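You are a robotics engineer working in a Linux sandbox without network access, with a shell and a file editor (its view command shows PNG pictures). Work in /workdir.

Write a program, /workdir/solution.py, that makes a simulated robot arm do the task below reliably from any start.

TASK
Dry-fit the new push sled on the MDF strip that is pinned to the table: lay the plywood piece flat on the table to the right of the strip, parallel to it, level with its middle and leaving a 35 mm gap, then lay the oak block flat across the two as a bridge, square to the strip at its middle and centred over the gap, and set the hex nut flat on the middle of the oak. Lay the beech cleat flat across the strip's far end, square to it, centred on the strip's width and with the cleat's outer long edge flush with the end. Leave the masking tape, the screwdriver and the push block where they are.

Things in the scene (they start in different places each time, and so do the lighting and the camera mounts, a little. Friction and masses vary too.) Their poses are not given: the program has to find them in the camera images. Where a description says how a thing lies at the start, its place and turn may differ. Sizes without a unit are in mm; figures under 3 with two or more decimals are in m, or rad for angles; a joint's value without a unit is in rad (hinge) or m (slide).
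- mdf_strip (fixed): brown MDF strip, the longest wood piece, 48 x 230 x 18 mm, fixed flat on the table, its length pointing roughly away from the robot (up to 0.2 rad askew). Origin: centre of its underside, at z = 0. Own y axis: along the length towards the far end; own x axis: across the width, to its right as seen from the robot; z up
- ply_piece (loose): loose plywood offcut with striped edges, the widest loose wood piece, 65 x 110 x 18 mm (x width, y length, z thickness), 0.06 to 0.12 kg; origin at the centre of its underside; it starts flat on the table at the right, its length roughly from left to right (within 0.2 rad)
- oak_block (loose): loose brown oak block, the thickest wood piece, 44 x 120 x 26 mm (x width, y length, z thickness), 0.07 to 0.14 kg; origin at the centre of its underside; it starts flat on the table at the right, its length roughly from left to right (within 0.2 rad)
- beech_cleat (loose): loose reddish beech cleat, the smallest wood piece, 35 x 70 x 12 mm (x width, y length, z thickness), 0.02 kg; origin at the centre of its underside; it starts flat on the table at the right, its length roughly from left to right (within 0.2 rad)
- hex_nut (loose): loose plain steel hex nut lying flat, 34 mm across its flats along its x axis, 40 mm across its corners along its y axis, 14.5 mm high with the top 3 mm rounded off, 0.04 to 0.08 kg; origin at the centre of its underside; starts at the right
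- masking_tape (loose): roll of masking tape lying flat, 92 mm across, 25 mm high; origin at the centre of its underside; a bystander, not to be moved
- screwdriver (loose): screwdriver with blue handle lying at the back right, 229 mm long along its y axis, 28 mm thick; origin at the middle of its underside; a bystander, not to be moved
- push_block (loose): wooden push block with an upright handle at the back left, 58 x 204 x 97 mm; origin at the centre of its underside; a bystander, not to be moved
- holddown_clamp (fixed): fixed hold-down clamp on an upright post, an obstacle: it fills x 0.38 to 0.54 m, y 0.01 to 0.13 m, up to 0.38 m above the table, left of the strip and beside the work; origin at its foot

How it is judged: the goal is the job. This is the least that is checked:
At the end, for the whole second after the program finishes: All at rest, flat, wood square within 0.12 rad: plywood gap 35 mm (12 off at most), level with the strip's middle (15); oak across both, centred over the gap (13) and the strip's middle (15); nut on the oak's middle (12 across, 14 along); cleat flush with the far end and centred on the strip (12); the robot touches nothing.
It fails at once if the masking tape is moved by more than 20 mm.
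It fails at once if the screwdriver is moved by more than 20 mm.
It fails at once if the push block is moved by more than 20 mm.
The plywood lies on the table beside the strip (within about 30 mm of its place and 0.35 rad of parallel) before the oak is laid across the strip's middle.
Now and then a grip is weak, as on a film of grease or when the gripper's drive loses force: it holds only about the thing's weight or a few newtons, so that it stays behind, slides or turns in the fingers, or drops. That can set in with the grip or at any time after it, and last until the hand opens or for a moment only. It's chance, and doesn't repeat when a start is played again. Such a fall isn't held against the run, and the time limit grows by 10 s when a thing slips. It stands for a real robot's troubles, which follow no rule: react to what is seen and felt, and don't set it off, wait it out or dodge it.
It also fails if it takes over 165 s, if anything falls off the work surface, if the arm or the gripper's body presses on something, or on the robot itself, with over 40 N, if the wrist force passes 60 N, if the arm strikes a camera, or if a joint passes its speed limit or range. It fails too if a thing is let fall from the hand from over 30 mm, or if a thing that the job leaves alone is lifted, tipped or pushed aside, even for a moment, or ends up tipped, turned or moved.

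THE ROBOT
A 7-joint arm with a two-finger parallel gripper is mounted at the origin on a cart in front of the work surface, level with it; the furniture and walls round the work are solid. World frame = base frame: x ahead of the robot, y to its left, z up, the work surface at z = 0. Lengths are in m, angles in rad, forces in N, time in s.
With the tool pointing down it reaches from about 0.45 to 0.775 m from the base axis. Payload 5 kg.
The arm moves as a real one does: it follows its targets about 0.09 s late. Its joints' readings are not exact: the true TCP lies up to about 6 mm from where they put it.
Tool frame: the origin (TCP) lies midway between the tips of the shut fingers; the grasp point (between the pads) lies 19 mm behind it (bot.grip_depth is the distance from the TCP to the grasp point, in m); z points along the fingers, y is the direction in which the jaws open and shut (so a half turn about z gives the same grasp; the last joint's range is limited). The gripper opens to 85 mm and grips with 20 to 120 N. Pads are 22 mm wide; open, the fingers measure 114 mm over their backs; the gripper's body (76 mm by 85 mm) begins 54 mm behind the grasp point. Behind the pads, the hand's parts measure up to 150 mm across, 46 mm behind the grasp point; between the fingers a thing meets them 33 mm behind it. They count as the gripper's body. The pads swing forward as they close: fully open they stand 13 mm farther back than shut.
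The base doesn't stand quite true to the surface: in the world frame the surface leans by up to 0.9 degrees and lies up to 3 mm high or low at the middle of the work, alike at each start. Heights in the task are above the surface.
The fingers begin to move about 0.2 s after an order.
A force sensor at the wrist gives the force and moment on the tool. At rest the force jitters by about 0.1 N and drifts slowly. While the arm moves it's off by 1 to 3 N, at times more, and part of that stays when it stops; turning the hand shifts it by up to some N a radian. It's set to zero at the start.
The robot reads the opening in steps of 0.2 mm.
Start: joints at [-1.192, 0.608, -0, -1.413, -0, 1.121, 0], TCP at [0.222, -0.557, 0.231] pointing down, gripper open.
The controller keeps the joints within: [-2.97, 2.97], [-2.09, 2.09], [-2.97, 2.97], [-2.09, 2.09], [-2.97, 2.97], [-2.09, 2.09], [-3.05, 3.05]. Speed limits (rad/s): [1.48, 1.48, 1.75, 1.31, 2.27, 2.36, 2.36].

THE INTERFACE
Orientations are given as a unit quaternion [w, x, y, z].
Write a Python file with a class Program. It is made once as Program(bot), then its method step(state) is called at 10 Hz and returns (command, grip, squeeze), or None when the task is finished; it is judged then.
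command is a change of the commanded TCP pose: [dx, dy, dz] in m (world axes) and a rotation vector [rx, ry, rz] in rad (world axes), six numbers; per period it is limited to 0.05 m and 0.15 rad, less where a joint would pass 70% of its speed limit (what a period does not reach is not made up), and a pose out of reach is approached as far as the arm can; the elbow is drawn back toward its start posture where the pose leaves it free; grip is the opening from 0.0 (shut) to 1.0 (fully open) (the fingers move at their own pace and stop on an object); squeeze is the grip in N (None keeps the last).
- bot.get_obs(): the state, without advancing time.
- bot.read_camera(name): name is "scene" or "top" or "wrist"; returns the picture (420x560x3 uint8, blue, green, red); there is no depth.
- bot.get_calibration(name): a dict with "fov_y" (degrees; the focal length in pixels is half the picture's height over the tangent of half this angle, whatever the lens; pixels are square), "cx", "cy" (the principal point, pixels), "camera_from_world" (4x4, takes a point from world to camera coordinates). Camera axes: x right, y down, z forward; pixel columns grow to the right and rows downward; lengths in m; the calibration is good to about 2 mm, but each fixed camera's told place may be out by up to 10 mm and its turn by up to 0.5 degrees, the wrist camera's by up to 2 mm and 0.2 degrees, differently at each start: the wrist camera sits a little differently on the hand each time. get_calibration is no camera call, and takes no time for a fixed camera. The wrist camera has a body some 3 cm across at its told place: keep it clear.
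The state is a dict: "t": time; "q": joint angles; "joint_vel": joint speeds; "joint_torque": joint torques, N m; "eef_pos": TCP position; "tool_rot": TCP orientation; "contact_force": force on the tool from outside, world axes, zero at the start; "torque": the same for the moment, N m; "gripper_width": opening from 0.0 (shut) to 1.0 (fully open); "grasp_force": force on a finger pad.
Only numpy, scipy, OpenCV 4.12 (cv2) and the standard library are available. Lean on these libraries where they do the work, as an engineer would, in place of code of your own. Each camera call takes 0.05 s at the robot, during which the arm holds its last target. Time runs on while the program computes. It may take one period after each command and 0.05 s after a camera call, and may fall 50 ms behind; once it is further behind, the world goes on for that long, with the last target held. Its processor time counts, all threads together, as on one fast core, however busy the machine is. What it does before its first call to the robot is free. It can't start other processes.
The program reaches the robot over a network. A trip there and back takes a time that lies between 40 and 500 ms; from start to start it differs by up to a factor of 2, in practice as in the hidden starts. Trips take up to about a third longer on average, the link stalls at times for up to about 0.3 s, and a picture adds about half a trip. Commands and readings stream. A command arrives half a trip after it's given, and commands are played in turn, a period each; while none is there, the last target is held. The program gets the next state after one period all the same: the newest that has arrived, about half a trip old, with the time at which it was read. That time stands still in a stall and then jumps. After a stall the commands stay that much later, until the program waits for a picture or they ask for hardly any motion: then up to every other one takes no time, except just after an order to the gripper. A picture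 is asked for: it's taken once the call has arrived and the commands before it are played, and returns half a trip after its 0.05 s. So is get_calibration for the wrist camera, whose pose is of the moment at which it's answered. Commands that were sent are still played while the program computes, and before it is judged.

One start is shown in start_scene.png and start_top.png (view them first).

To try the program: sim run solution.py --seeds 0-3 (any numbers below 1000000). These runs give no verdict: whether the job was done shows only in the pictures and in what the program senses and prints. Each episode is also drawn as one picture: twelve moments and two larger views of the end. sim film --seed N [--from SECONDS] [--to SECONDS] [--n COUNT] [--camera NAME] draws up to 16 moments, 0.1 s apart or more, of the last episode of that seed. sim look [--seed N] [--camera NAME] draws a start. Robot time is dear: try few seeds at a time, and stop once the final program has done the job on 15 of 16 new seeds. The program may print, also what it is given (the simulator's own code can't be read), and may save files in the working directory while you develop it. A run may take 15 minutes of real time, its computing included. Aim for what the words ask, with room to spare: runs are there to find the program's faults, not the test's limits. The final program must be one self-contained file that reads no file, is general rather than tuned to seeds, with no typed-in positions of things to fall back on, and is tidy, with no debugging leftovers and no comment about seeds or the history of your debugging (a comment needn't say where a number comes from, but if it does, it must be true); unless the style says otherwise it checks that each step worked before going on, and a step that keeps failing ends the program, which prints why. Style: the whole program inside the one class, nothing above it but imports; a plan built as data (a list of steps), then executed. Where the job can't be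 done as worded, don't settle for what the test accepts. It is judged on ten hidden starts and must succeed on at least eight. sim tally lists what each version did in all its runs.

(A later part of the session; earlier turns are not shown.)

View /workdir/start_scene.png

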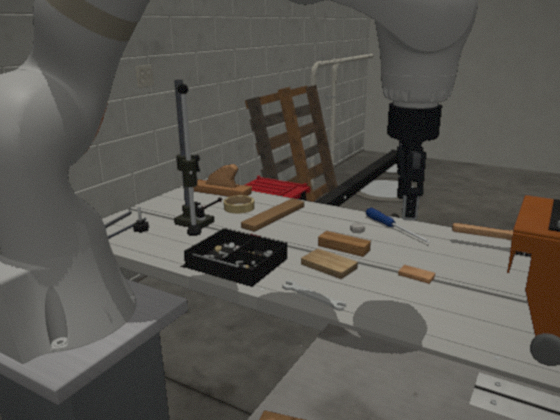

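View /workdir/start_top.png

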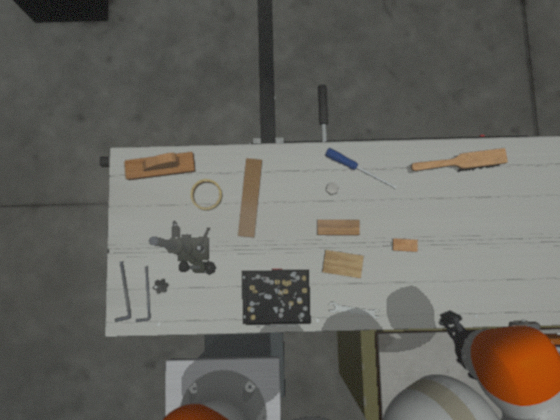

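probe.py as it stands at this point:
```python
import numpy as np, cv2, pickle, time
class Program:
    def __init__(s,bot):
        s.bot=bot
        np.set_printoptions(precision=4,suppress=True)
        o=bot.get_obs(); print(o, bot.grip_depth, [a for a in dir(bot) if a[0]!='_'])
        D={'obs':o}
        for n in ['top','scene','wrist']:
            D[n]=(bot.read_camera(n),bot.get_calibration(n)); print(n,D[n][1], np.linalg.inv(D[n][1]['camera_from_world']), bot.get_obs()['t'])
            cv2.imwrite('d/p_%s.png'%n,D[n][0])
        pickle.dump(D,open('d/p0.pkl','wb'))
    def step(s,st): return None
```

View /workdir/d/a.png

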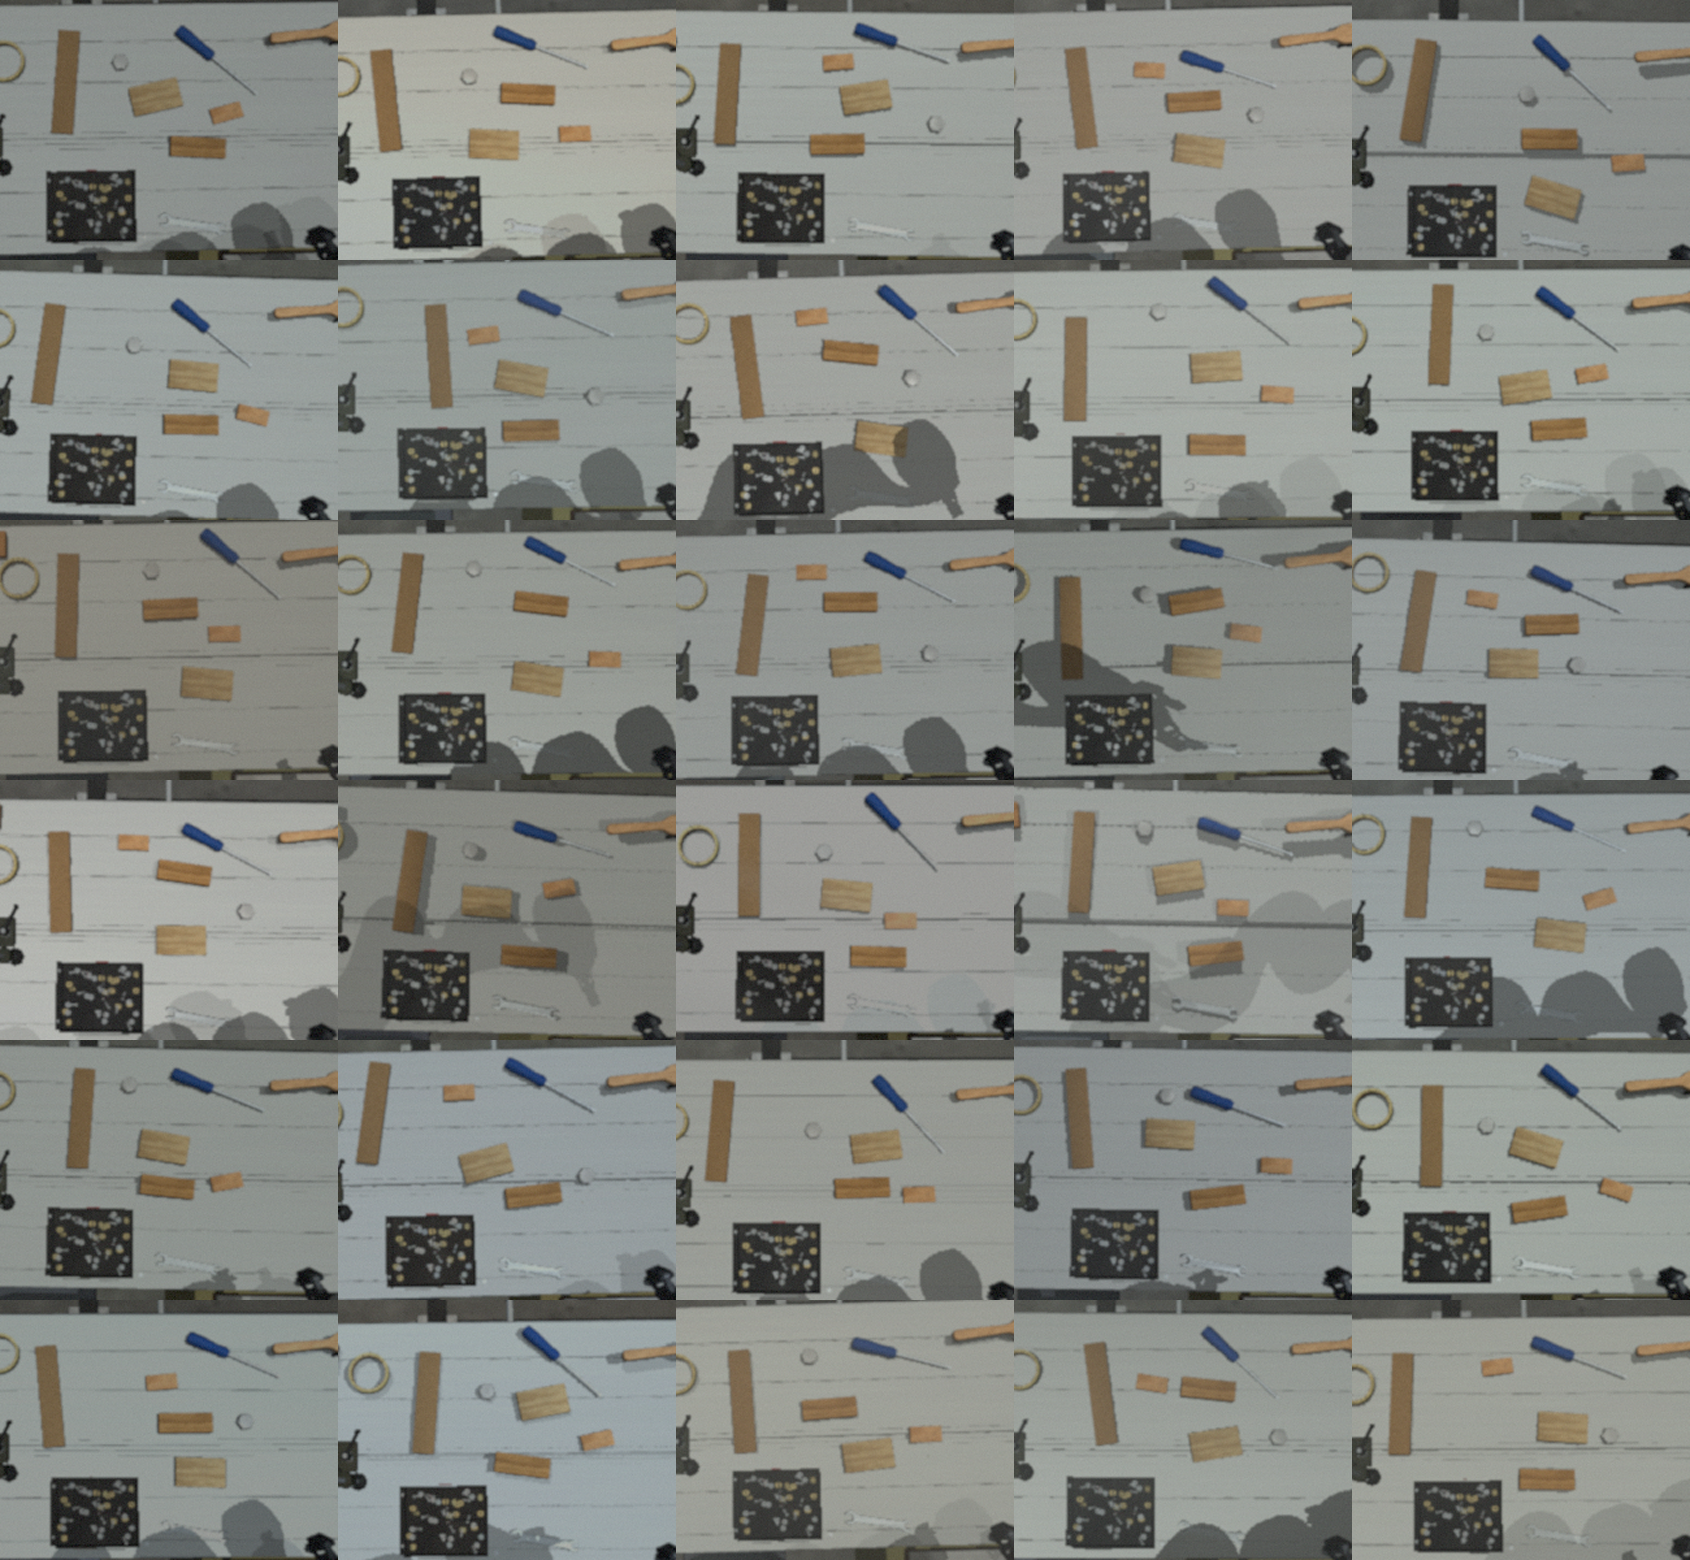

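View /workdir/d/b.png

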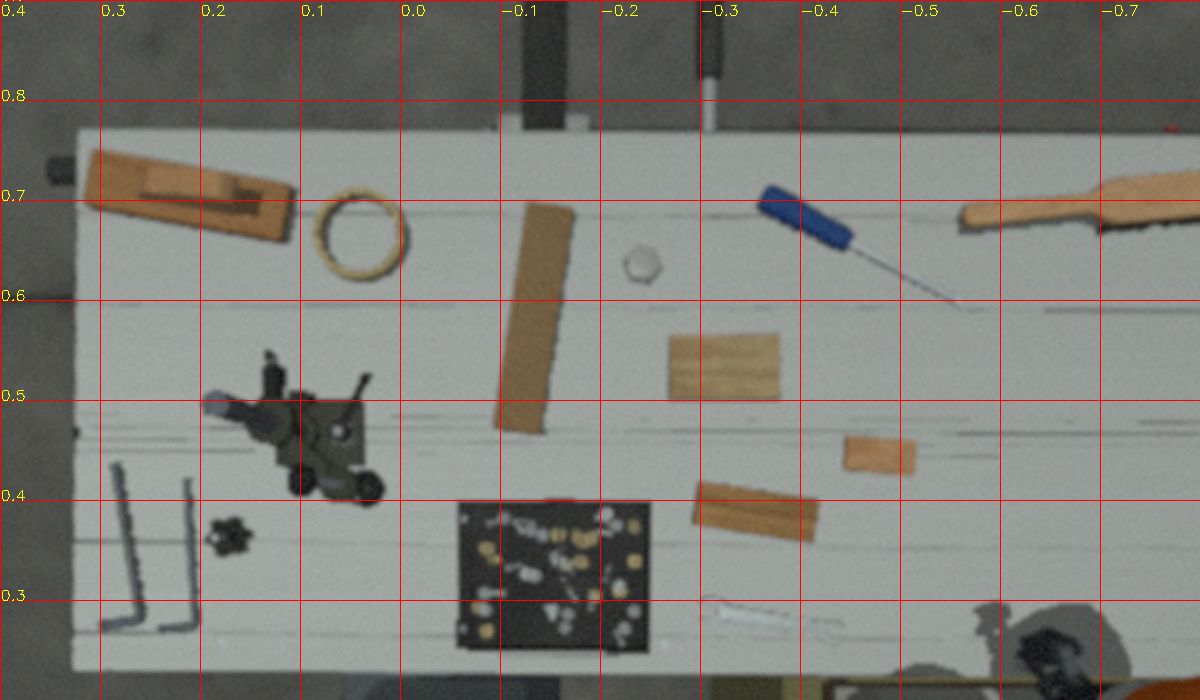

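```bash
cd /workdir; cat > probe.py <<'E'
import numpy as np, cv2, pickle, time
from scipy.spatial.transform import Rotation as Ro
np.set_printoptions(precision=4,suppress=True,linewidth=200)
def down(y): return Ro.from_euler('z',y)*Ro.from_euler('x',np.pi)
class Program:
    def __init__(s,bot):
        s.bot=bot; s.st=bot.get_obs(); s.p=s.st['eef_pos'].copy(); s.R=s.rot(s.st); s.g=1.; s.D=[]; s.L=[]
        s.gen=s.run()
    def rot(s,st): return Ro.from_quat(st['tool_rot'],scalar_first=True)
    def step(s,st):
        s.st=st; s.L.append((dict(st),s.p.copy()))
        return next(s.gen,None)
    def wait(s,n):
        for i in range(n): yield np.zeros(6),s.g,40
    def move(s,p,yaw,v=.25,w=.9):
        d=np.array(p)-s.p; r=(down(yaw)*s.R.inv()).as_rotvec()
        n=int(max(np.linalg.norm(d)/v,np.linalg.norm(r)/w)*15)+4
        u=(1-np.cos(np.linspace(0,np.pi,n+1)))/2
        for k in np.diff(u):
            s.p=s.p+d*k; s.R=Ro.from_rotvec(r*k)*s.R
            yield np.r_[d*k,r*k],s.g,40
    def snap(s,tag):
        yield from s.wait(3)
        t0=s.bot.get_obs()['t']
        im=s.bot.read_camera('wrist'); o1=s.bot.get_obs(); c=s.bot.get_calibration('wrist'); o=s.bot.get_obs()
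        T=np.eye(4);T[:3,:3]=s.rot(o).as_matrix();T[:3,3]=o['eef_pos']
        X=np.linalg.inv(c['camera_from_world']@T)
        print(tag,'t',t0,o1['t'],o['t'],'err',(o1['eef_pos']-s.p)*1e3,(o['eef_pos']-s.p)*1e3,(s.rot(o)*s.R.inv()).as_rotvec(),'X',X[:3,3],Ro.from_matrix(X[:3,:3]).as_rotvec(),'F',o['contact_force'],'q',o['q'],o['gripper_width'],o['grasp_force'])
        s.D.append((tag,im,c,o))
    def touch(s):
        yield from s.wait(6)
        f0=s.st['contact_force'][2]
        for i in range(60):
            print('  %.2f cmd %.1f z %.1f F %.1f'%(s.st['t'],s.p[2]*1e3,s.st['eef_pos'][2]*1e3,s.st['contact_force'][2]-f0)) if i>8 else 0
            if s.st['contact_force'][2]-f0>4: break
            s.p[2]-=.0007; yield np.array([0,0,-.0007,0,0,0]),s.g,40
        for i in range(6):
            yield from s.wait(1)
            print('  %.2f cmd %.1f z %.1f F %.1f'%(s.st['t'],s.p[2]*1e3,s.st['eef_pos'][2]*1e3,s.st['contact_force'][2]-f0))
    def run(s):
        h=-np.pi/2
        for tag,p,y in [('hi',(.5,-.36,.28),h),('oak',(.39,-.35,.12),h),('cleat',(.445,-.48,.12),h),('ply',(.532,-.325,.12),h),('nut',(.635,-.24,.12),h),('nutlo',(.635,-.24,.07),h),('strip',(.58,-.135,.22),h),('strip2',(.58,-.135,.22),0),('far',(.68,-.15,.12),h),('ply0',(.532,-.325,.12),0)]:
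            yield from s.move(p,y); yield from s.snap(tag)
        yield from s.move((.532,-.325,.05),h); yield from s.snap('plylo')
        yield from s.move((.532,-.325,.005),h,.08); s.g=0
        for i in range(14):
            yield from s.wait(1); print(s.st['t'],s.st['gripper_width'],s.st['grasp_force'],s.st['contact_force'])
        yield from s.snap('held0')
        yield from s.move((.532,-.325,.045),h,.08); yield from s.snap('held1')
        yield from s.move((.532,-.325,.015),h,.08); yield from s.touch()
        s.g=1
        for i in range(8):
            yield from s.wait(1); print(s.st['t'],s.st['gripper_width'],s.st['grasp_force'],s.st['contact_force'])
        yield from s.move((.532,-.325,.08),h); s.g=0
        yield from s.move((.54,-.44,.06),h); yield from s.move((.54,-.44,.012),h); yield from s.touch()
        yield from s.move((.54,-.44,.1),h); yield from s.snap('shut')
        pickle.dump((s.D,s.L),open('d/p1.pkl','wb'))
E
sim run probe.py --seeds 0; python3 -c "
import pickle,cv2,numpy as np
D,L=pickle.load(open('d/p1.pkl','rb'))
I=[d[1] for d in D]+[D[0][1]*0]*4
cv2.imwrite('d/a.png',np.vstack([np.hstack(I[i:i+4]) for i in range(0,16,4)]))"
```

View /workdir/d/a.png

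```text
seed 0: ran (45.4 s)
  peaks (forces smoothed over 0.04 s; joint_speed as a share of its limit): {'wrist_N': 46.5, 'joint_speed': 0.46}
  printed:
    hi t 2.65 2.85 2.95 err [-0.0068 -0.0074 -0.0002] [-0.0028 -0.0003 -0.0014] [0. 0. 0.] X [ 0.0765 -0.0039 -0.1429] [-0.2398 -0.2391  1.5569] F [ 0.239  -0.1326 -0.3245] q [-0.6224  0.5994 -0.0026 -1.2955  0.0016  1.2467  0.9457] 1.0009953161592504 0.0
    oak t 4.7417 4.9417 5.0333 err [-0.0116 -0.0109 -0.001 ] [-0.0176 -0.0157 -0.002 ] [-0.  0. -0.] X [ 0.0765 -0.0039 -0.1429] [-0.2398 -0.2391  1.5569] F [ 0.005  -0.0696 -0.1942] q [-0.7254  0.6144 -0.008  -1.7451  0.0065  0.7821  0.8342] 1.0009953161592504 0.0
    cleat t 6.5333 6.725 6.825 err [-0.0207 -0.0158 -0.0001] [-0.0015 -0.0004 -0.0001] [ 0. -0. -0.] X [ 0.0765 -0.0039 -0.1429] [-0.2398 -0.2391  1.5569] F [0.2525 0.1791 0.088 ] q [-0.8196  0.8573 -0.0061 -1.2824  0.0055  1.0019  0.7442] 1.0009953161592504 0.0
    ply t 8.525 8.7167 8.8167 err [-0.0024  0.0009 -0.001 ] [-0.0009  0.0038 -0.002 ] [0. 0. 0.] X [ 0.0765 -0.0039 -0.1429] [-0.2398 -0.2391  1.5569] F [-0.2018 -0.0415 -0.2845] q [-0.5484  0.7944  0.     -1.404  -0.      0.9432  1.0224] 1.0009953161592504 0.0
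    nut t 10.3167 10.5083 10.6083 err [-0.0021  0.0033 -0.0014] [-0.      0.0005  0.0008] [ 0. -0.  0.] X [ 0.0765 -0.0039 -0.1429] [-0.2398 -0.2391  1.5569] F [ 0.1504 -0.3353 -0.3177] q [-0.3625  0.9098  0.002  -1.1801 -0.0018  1.0517  1.2105] 1.0009953161592504 0.0
    nutlo t 11.5 11.7 11.8 err [-0.0031  0.0027 -0.002 ] [-0.0023  0.0016 -0.0013] [0. 0. 0.] X [ 0.0765 -0.0039 -0.1429] [-0.2398 -0.2391  1.5569] F [0.3963 0.1855 0.0133] q [-0.3621  0.9779  0.0013 -1.1912 -0.0013  0.9725  1.2102] 1.0009953161592504 0.0
    strip t 13.6 13.8 13.8917 err [-0.0032  0.0001 -0.0008] [-0.0024  0.0023  0.0004] [ 0. -0.  0.] X [ 0.0765 -0.0039 -0.1429] [-0.2398 -0.2391  1.5569] F [ 0.1154  0.2137 -0.4187] q [-0.2317  0.6104  0.0045 -1.4406 -0.0029  1.0907  1.3441] 1.0009953161592504 0.0
    strip2 t 17.1917 17.3833 17.475 err [-0.0003  0.0111  0.0009] [0.0103 0.0516 0.0046] [ 0.     -0.      0.0001] X [ 0.0765 -0.0039 -0.1429] [-0.2398 -0.2391  1.5569] F [-0.9501 -0.102  -0.0629] q [-0.3515  0.6169  0.185  -1.4406 -0.12    1.0951 -0.1449] 1.0009953161592504 0.0
    far t 20.7833 20.9833 21.0667 err [-0.006  -0.0093 -0.0006] [-0.0137 -0.0458  0.    ] [-0.  0. -0.] X [ 0.0765 -0.0039 -0.1429] [-0.2398 -0.2391  1.5569] F [ 0.3217  0.1066 -0.131 ] q [-0.1545  0.9532 -0.1225 -1.1013  0.1124  1.0933  1.2933] 1.0009953161592504 0.0
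    ply0 t 24.3667 24.5583 24.6667 err [0.0046 0.0133 0.0016] [0.0396 0.0648 0.0077] [ 0.0001 -0.      0.0001] X [ 0.0765 -0.0039 -0.1429] [-0.2398 -0.2391  1.5569] F [-0.8667 -0.2285 -0.1035] q [-0.6431  0.7995  0.1502 -1.404  -0.1324  0.9479 -0.4606] 1.0009953161592504 0.0
    plylo t 27.9667 28.2917 28.3833 err [-0.0105 -0.0098  0.0002] [-0.0182 -0.0269  0.0037] [-0.  0. -0.] X [ 0.0765 -0.0039 -0.1429] [-0.2398 -0.2391  1.5569] F [ 0.0162 -0.0044  0.1149] q [-0.4552  0.9069 -0.1474 -1.4143  0.1572  0.8319  0.918 ] 1.0009953161592504 0.0
    29.6833 1.0009953161592504 0.0 [ 0.3179  0.1218 -0.6551]
    29.775 1.0009953161592504 0.0 [ 0.1613  0.3465 -0.1935]
    29.875 1.0009953161592504 0.0 [ 0.2988  0.5387 -0.1235]
    29.9833 0.8449648711943794 1.642671637237072 [-0.6263  0.1185  2.7942]
    30.0833 0.7489461358313817 42.88538932800293 [-0.2641  0.3875  7.1179]
    30.15 0.7489461358313817 43.09563159942627 [-0.5172  0.2461  8.8863]
    30.15 0.7489461358313817 43.09563159942627 [-0.5172  0.2461  8.8863]
    30.3833 0.7489461358313817 43.09728026390076 [-0.3691  0.4549  8.424 ]
    30.475 0.7489461358313817 43.0960875749588 [-0.5171  0.3355  8.6517]
    30.5833 0.7489461358313817 43.09618592262268 [-0.5863  0.2899  8.6185]
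    30.6833 0.7489461358313817 43.1065571308136 [-0.4374  0.2669  8.9832]
    30.7833 0.7489461358313817 43.10990273952484 [-0.2941  0.545   9.1689]
    30.8833 0.7489461358313817 43.11357915401459 [-0.4519  0.3291  9.1565]
    30.9833 0.7489461358313817 43.11553180217743 [-0.359   0.1059  9.0439]
    held0 t 31.2833 31.575 31.675 err [ 0.1723 -0.1446  0.3058] [ 0.1349 -0.2122  0.3096] [-0.0003 -0.0003 -0.    ] X [ 0.0765 -0.0039 -0.1429] [-0.2398 -0.2391  1.5569] F [-1.0983 -0.5858  9.2001] q [-0.519   0.9779 -0.0467 -1.4051  0.0561  0.7594  0.9851] 0.7489461358313817 43.126587867736816
    held1 t 33.0833 33.2833 33.375 err [-0.0382  0.0096 -0.0395] [-0.0485  0.0001 -0.0405] [ 0.      0.0001 -0.    ] X [ 0.0765 -0.0039 -0.1429] [-0.2398 -0.2391  1.5569] F [ 0.0414  0.2614 -0.8408] q [-0.5299  0.9099 -0.0293 -1.414   0.0317  0.8182  1.0013] 0.7489461358313817 44.10232365131378
      35.77 cmd 8.7 z 9.9 F -0.4
      35.88 cmd 8.0 z 9.1 F -0.6
      35.98 cmd 7.3 z 8.4 F -0.2
      36.08 cmd 6.6 z 7.7 F -0.2
      36.17 cmd 5.9 z 7.0 F -0.1
      36.27 cmd 5.2 z 6.4 F -0.3
      36.38 cmd 4.5 z 5.6 F -0.3
      36.47 cmd 3.8 z 5.3 F 19.1
      36.58 cmd 3.8 z 5.1 F 39.9
      36.67 cmd 3.8 z 5.1 F 45.9
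      36.77 cmd 3.8 z 5.1 F 45.5
      36.87 cmd 3.8 z 5.1 F 45.5
      36.98 cmd 3.8 z 5.1 F 45.8
      37.08 cmd 3.8 z 5.1 F 45.7
    37.1667 0.7489461358313817 49.31967258453369 [-9.5158  6.3218 45.2506]
    37.275 0.7489461358313817 49.319214820861816 [-9.5824  6.2071 45.0628]
    37.3667 0.7489461358313817 49.31772708892822 [-9.6868  6.2561 45.2929]
    37.475 0.9097775175644027 0.0 [ 0.394  -0.0084 -0.2582]
    37.575 0.9985948477751755 0.0 [ 0.2324 -0.0738  0.1375]
    37.675 1.0009953161592504 0.0 [ 0.2875 -0.1358  0.2178]
    37.775 1.0009953161592504 0.0 [ 0.2274 -0.126   0.1859]
    37.8667 1.0009953161592504 0.0 [ 0.0448 -0.0763  0.0715]
      41.88 cmd 5.7 z 6.9 F 0.0
      41.97 cmd 5.0 z 6.2 F 7.9
      42.07 cmd 5.0 z 6.1 F 24.2
      42.17 cmd 5.0 z 6.0 F 31.1
      42.27 cmd 5.0 z 6.0 F 31.0
      42.38 cmd 5.0 z 6.0 F 31.2
      42.48 cmd 5.0 z 6.0 F 30.9
      42.58 cmd 5.0 z 6.0 F 31.0
    shut t 43.775 43.9667 44.0583 err [-0.0042  0.0019 -0.0008] [-0.003   0.0013 -0.0001] [ 0. -0.  0.] X [ 0.0765 -0.0039 -0.1429] [-0.2398 -0.2391  1.5569] F [ 0.1427  0.1283 -0.0984] q [-0.6836  0.9759 -0.0003 -1.1069  0.0003  1.0588  0.8869] 0.0 0.0
seed 0 drawn, picture: /workdir/pics/film_2_0.png
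1 run
```

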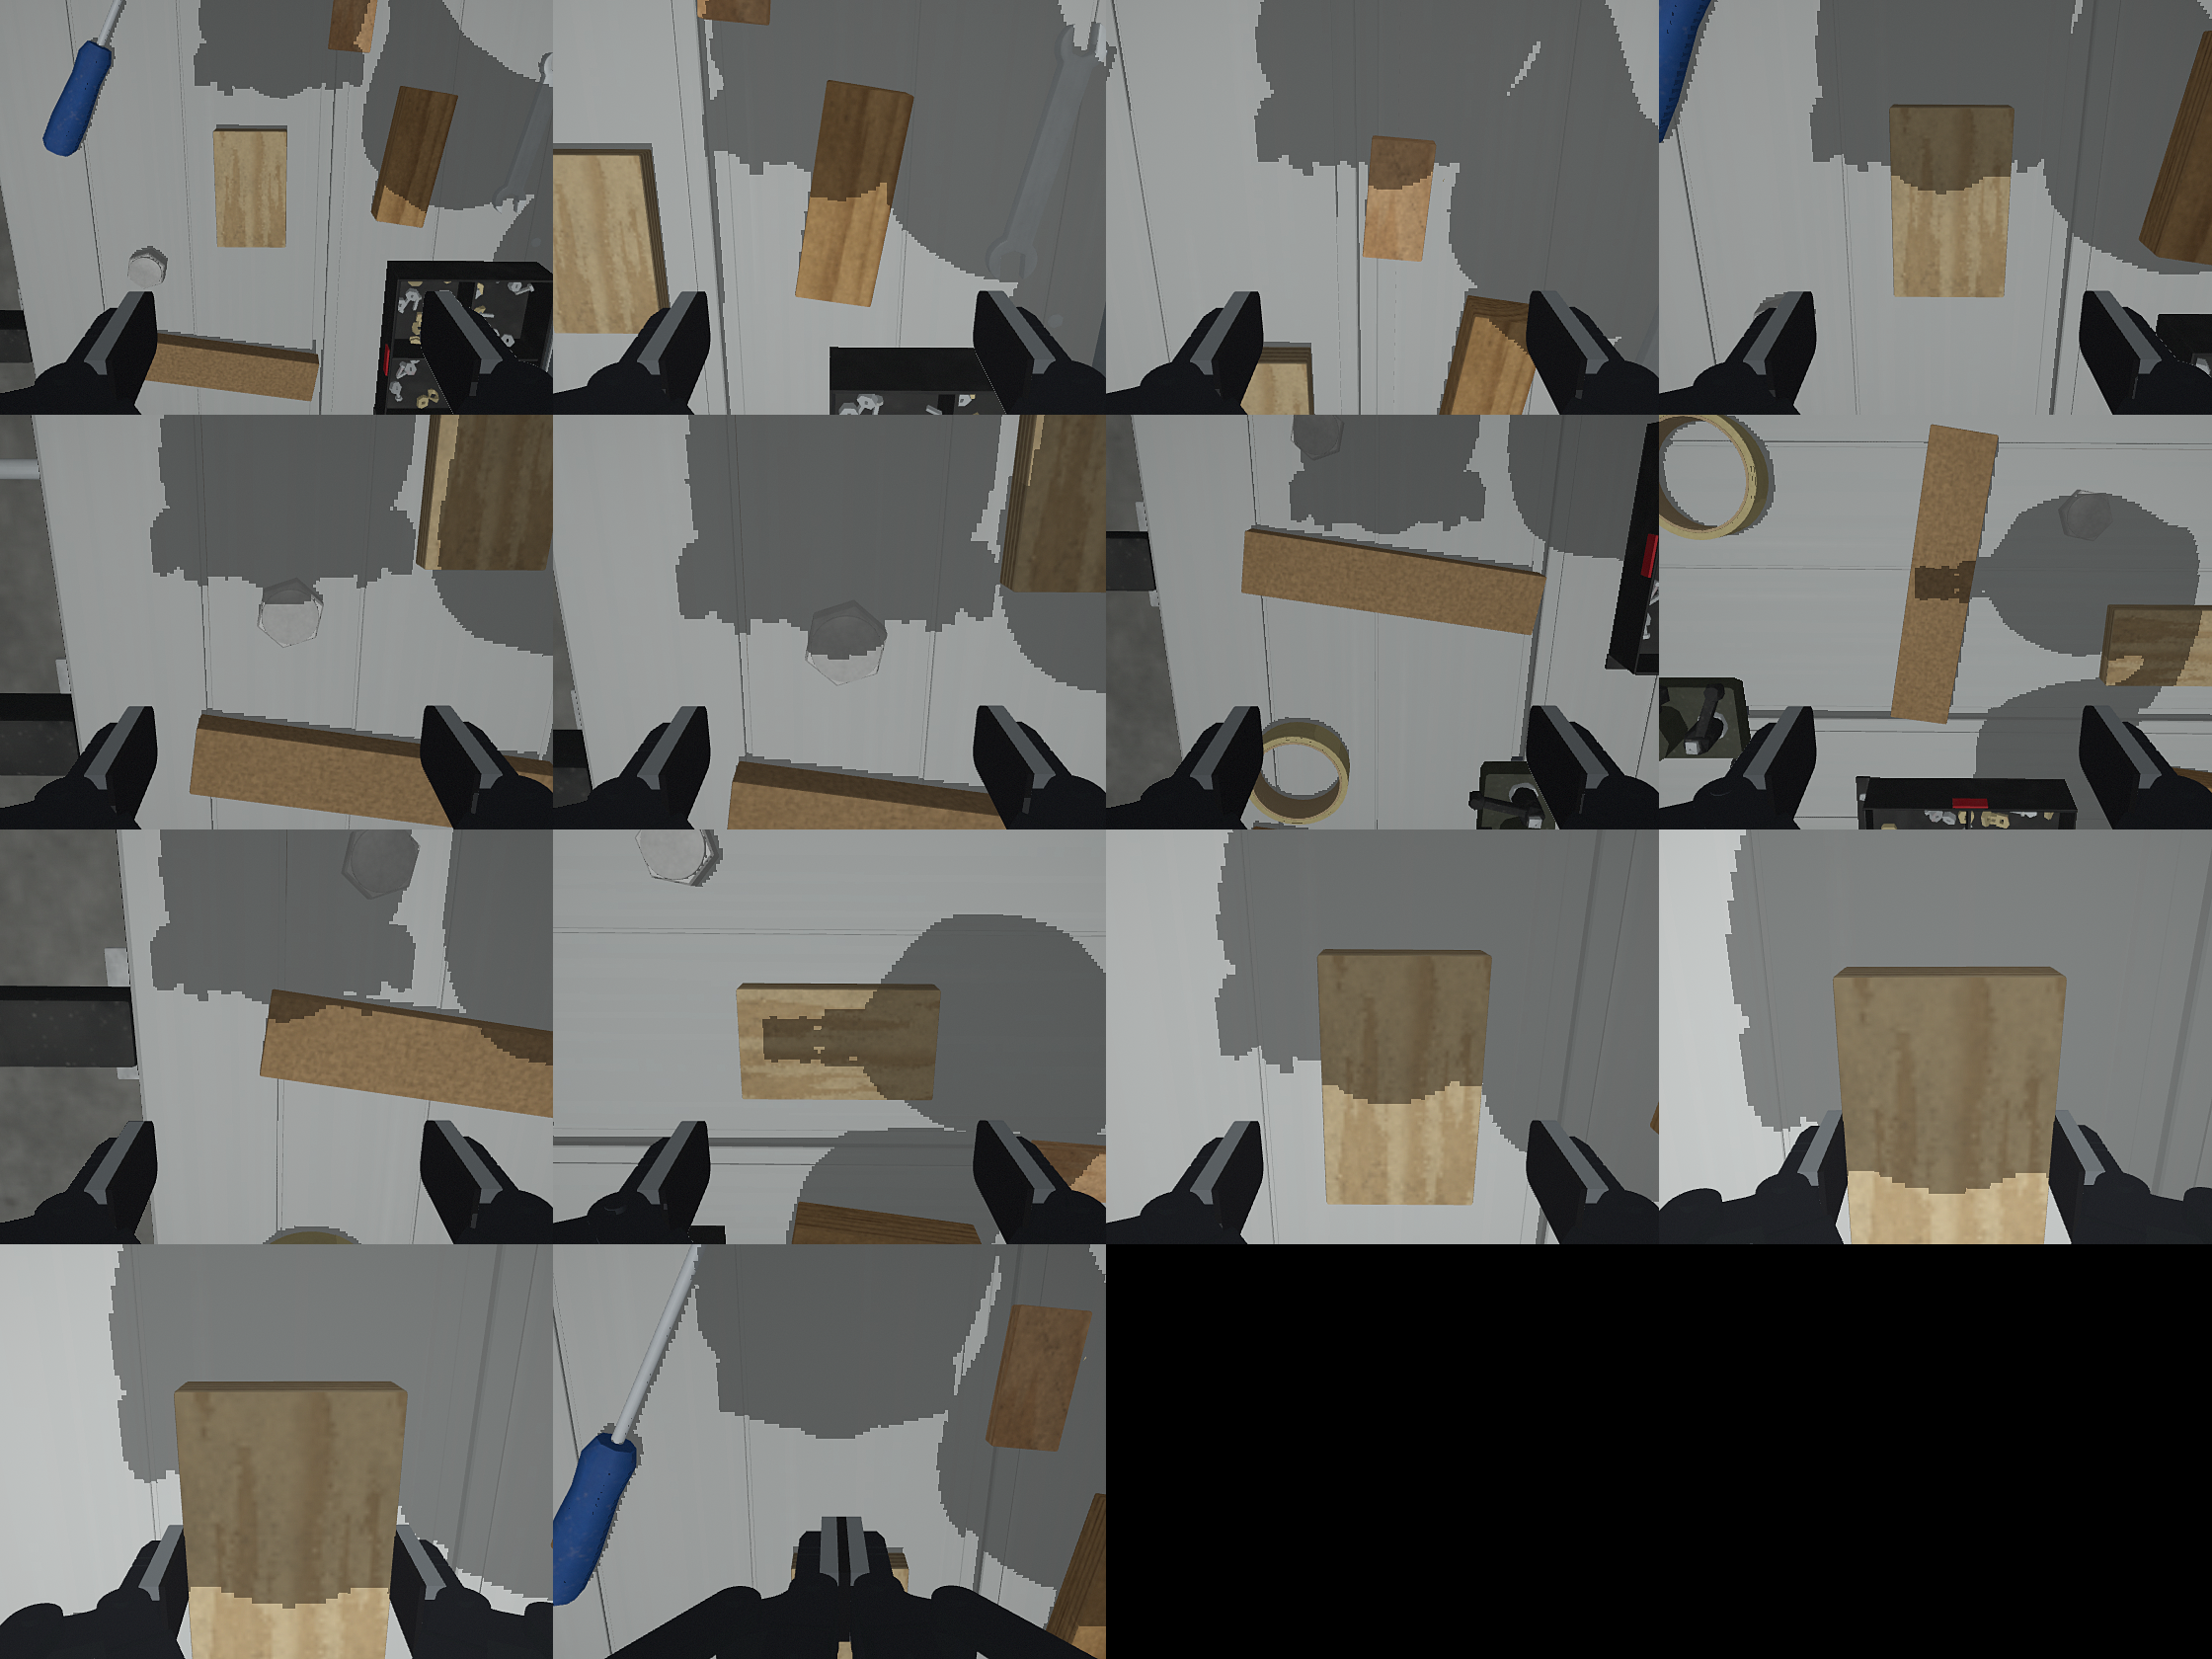

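```bash
cd /workdir; python3 -c "
import pickle,cv2,numpy as np
D,L=pickle.load(open('d/p1.pkl','rb'))
rows=[]
def show(im,s):
    f=np.log(cv2.GaussianBlur(im.astype(np.float32),(0,0),1)+3)
    a=f[...,2]+f[...,0]-2*f[...,1]; b=f[...,2]-f[...,0]
    g=lambda x:cv2.cvtColor(np.clip(128+(x-np.median(x))*1200,0,255).astype(np.uint8),8)
    e=np.clip((im.astype(float)-np.median(im))*3+128,0,255).astype(np.uint8)
    return [cv2.resize(x,(s,s),interpolation=0) for x in (e,g(a),g(b))]
for i,(x,y) in [(0,(148,270)),(4,(293,200)),(5,(296,230)),(7,(432,102))]:
    rows.append(np.vstack(show(D[i][1][y-60:y+60,x-60:x+60],400)))
    print(D[i][1][y+5,x-3:x+3].tolist(),D[i][1][y+5,x-58:x-52].tolist())
cv2.imwrite('d/a.png',np.hstack(rows))
I=[cv2.imread('pics/look_%d.png'%i)[130:330,220:440] for i in (1,2,7,11,14,17,20,23,25,34,35,29)]
I=[show(i,330)[:2] for i in I]
cv2.imwrite('d/b.png',np.vstack([np.hstack([np.vstack(k) for k in I[j:j+6]]) for j in (0,6)]))
"
```

View /workdir/d/a.png

View /workdir/d/b.png

```text
[[136, 137, 135], [138, 139, 136], [138, 138, 138], [137, 138, 136], [142, 143, 143], [142, 143, 141]] [[148, 149, 146], [149, 149, 147], [148, 149, 146], [149, 150, 147], [148, 149, 146], [149, 150, 147]]
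[[142, 144, 143], [141, 143, 140], [143, 145, 143], [145, 146, 143], [145, 145, 143], [144, 146, 144]] [[154, 154, 152], [153, 154, 150], [153, 154, 151], [153, 154, 151], [152, 153, 150], [153, 153, 150]]
[[86, 86, 87], [85, 86, 85], [86, 86, 86], [83, 86, 84], [84, 86, 84], [84, 87, 84]] [[158, 159, 157], [156, 158, 155], [157, 158, 156], [158, 158, 157], [157, 159, 155], [158, 159, 155]]
[[84, 83, 83], [84, 86, 84], [84, 85, 85], [83, 83, 83], [82, 84, 81], [85, 85, 84]] [[90, 91, 89], [88, 89, 87], [89, 90, 88], [90, 89, 88], [89, 90, 88], [90, 91, 89]]
```

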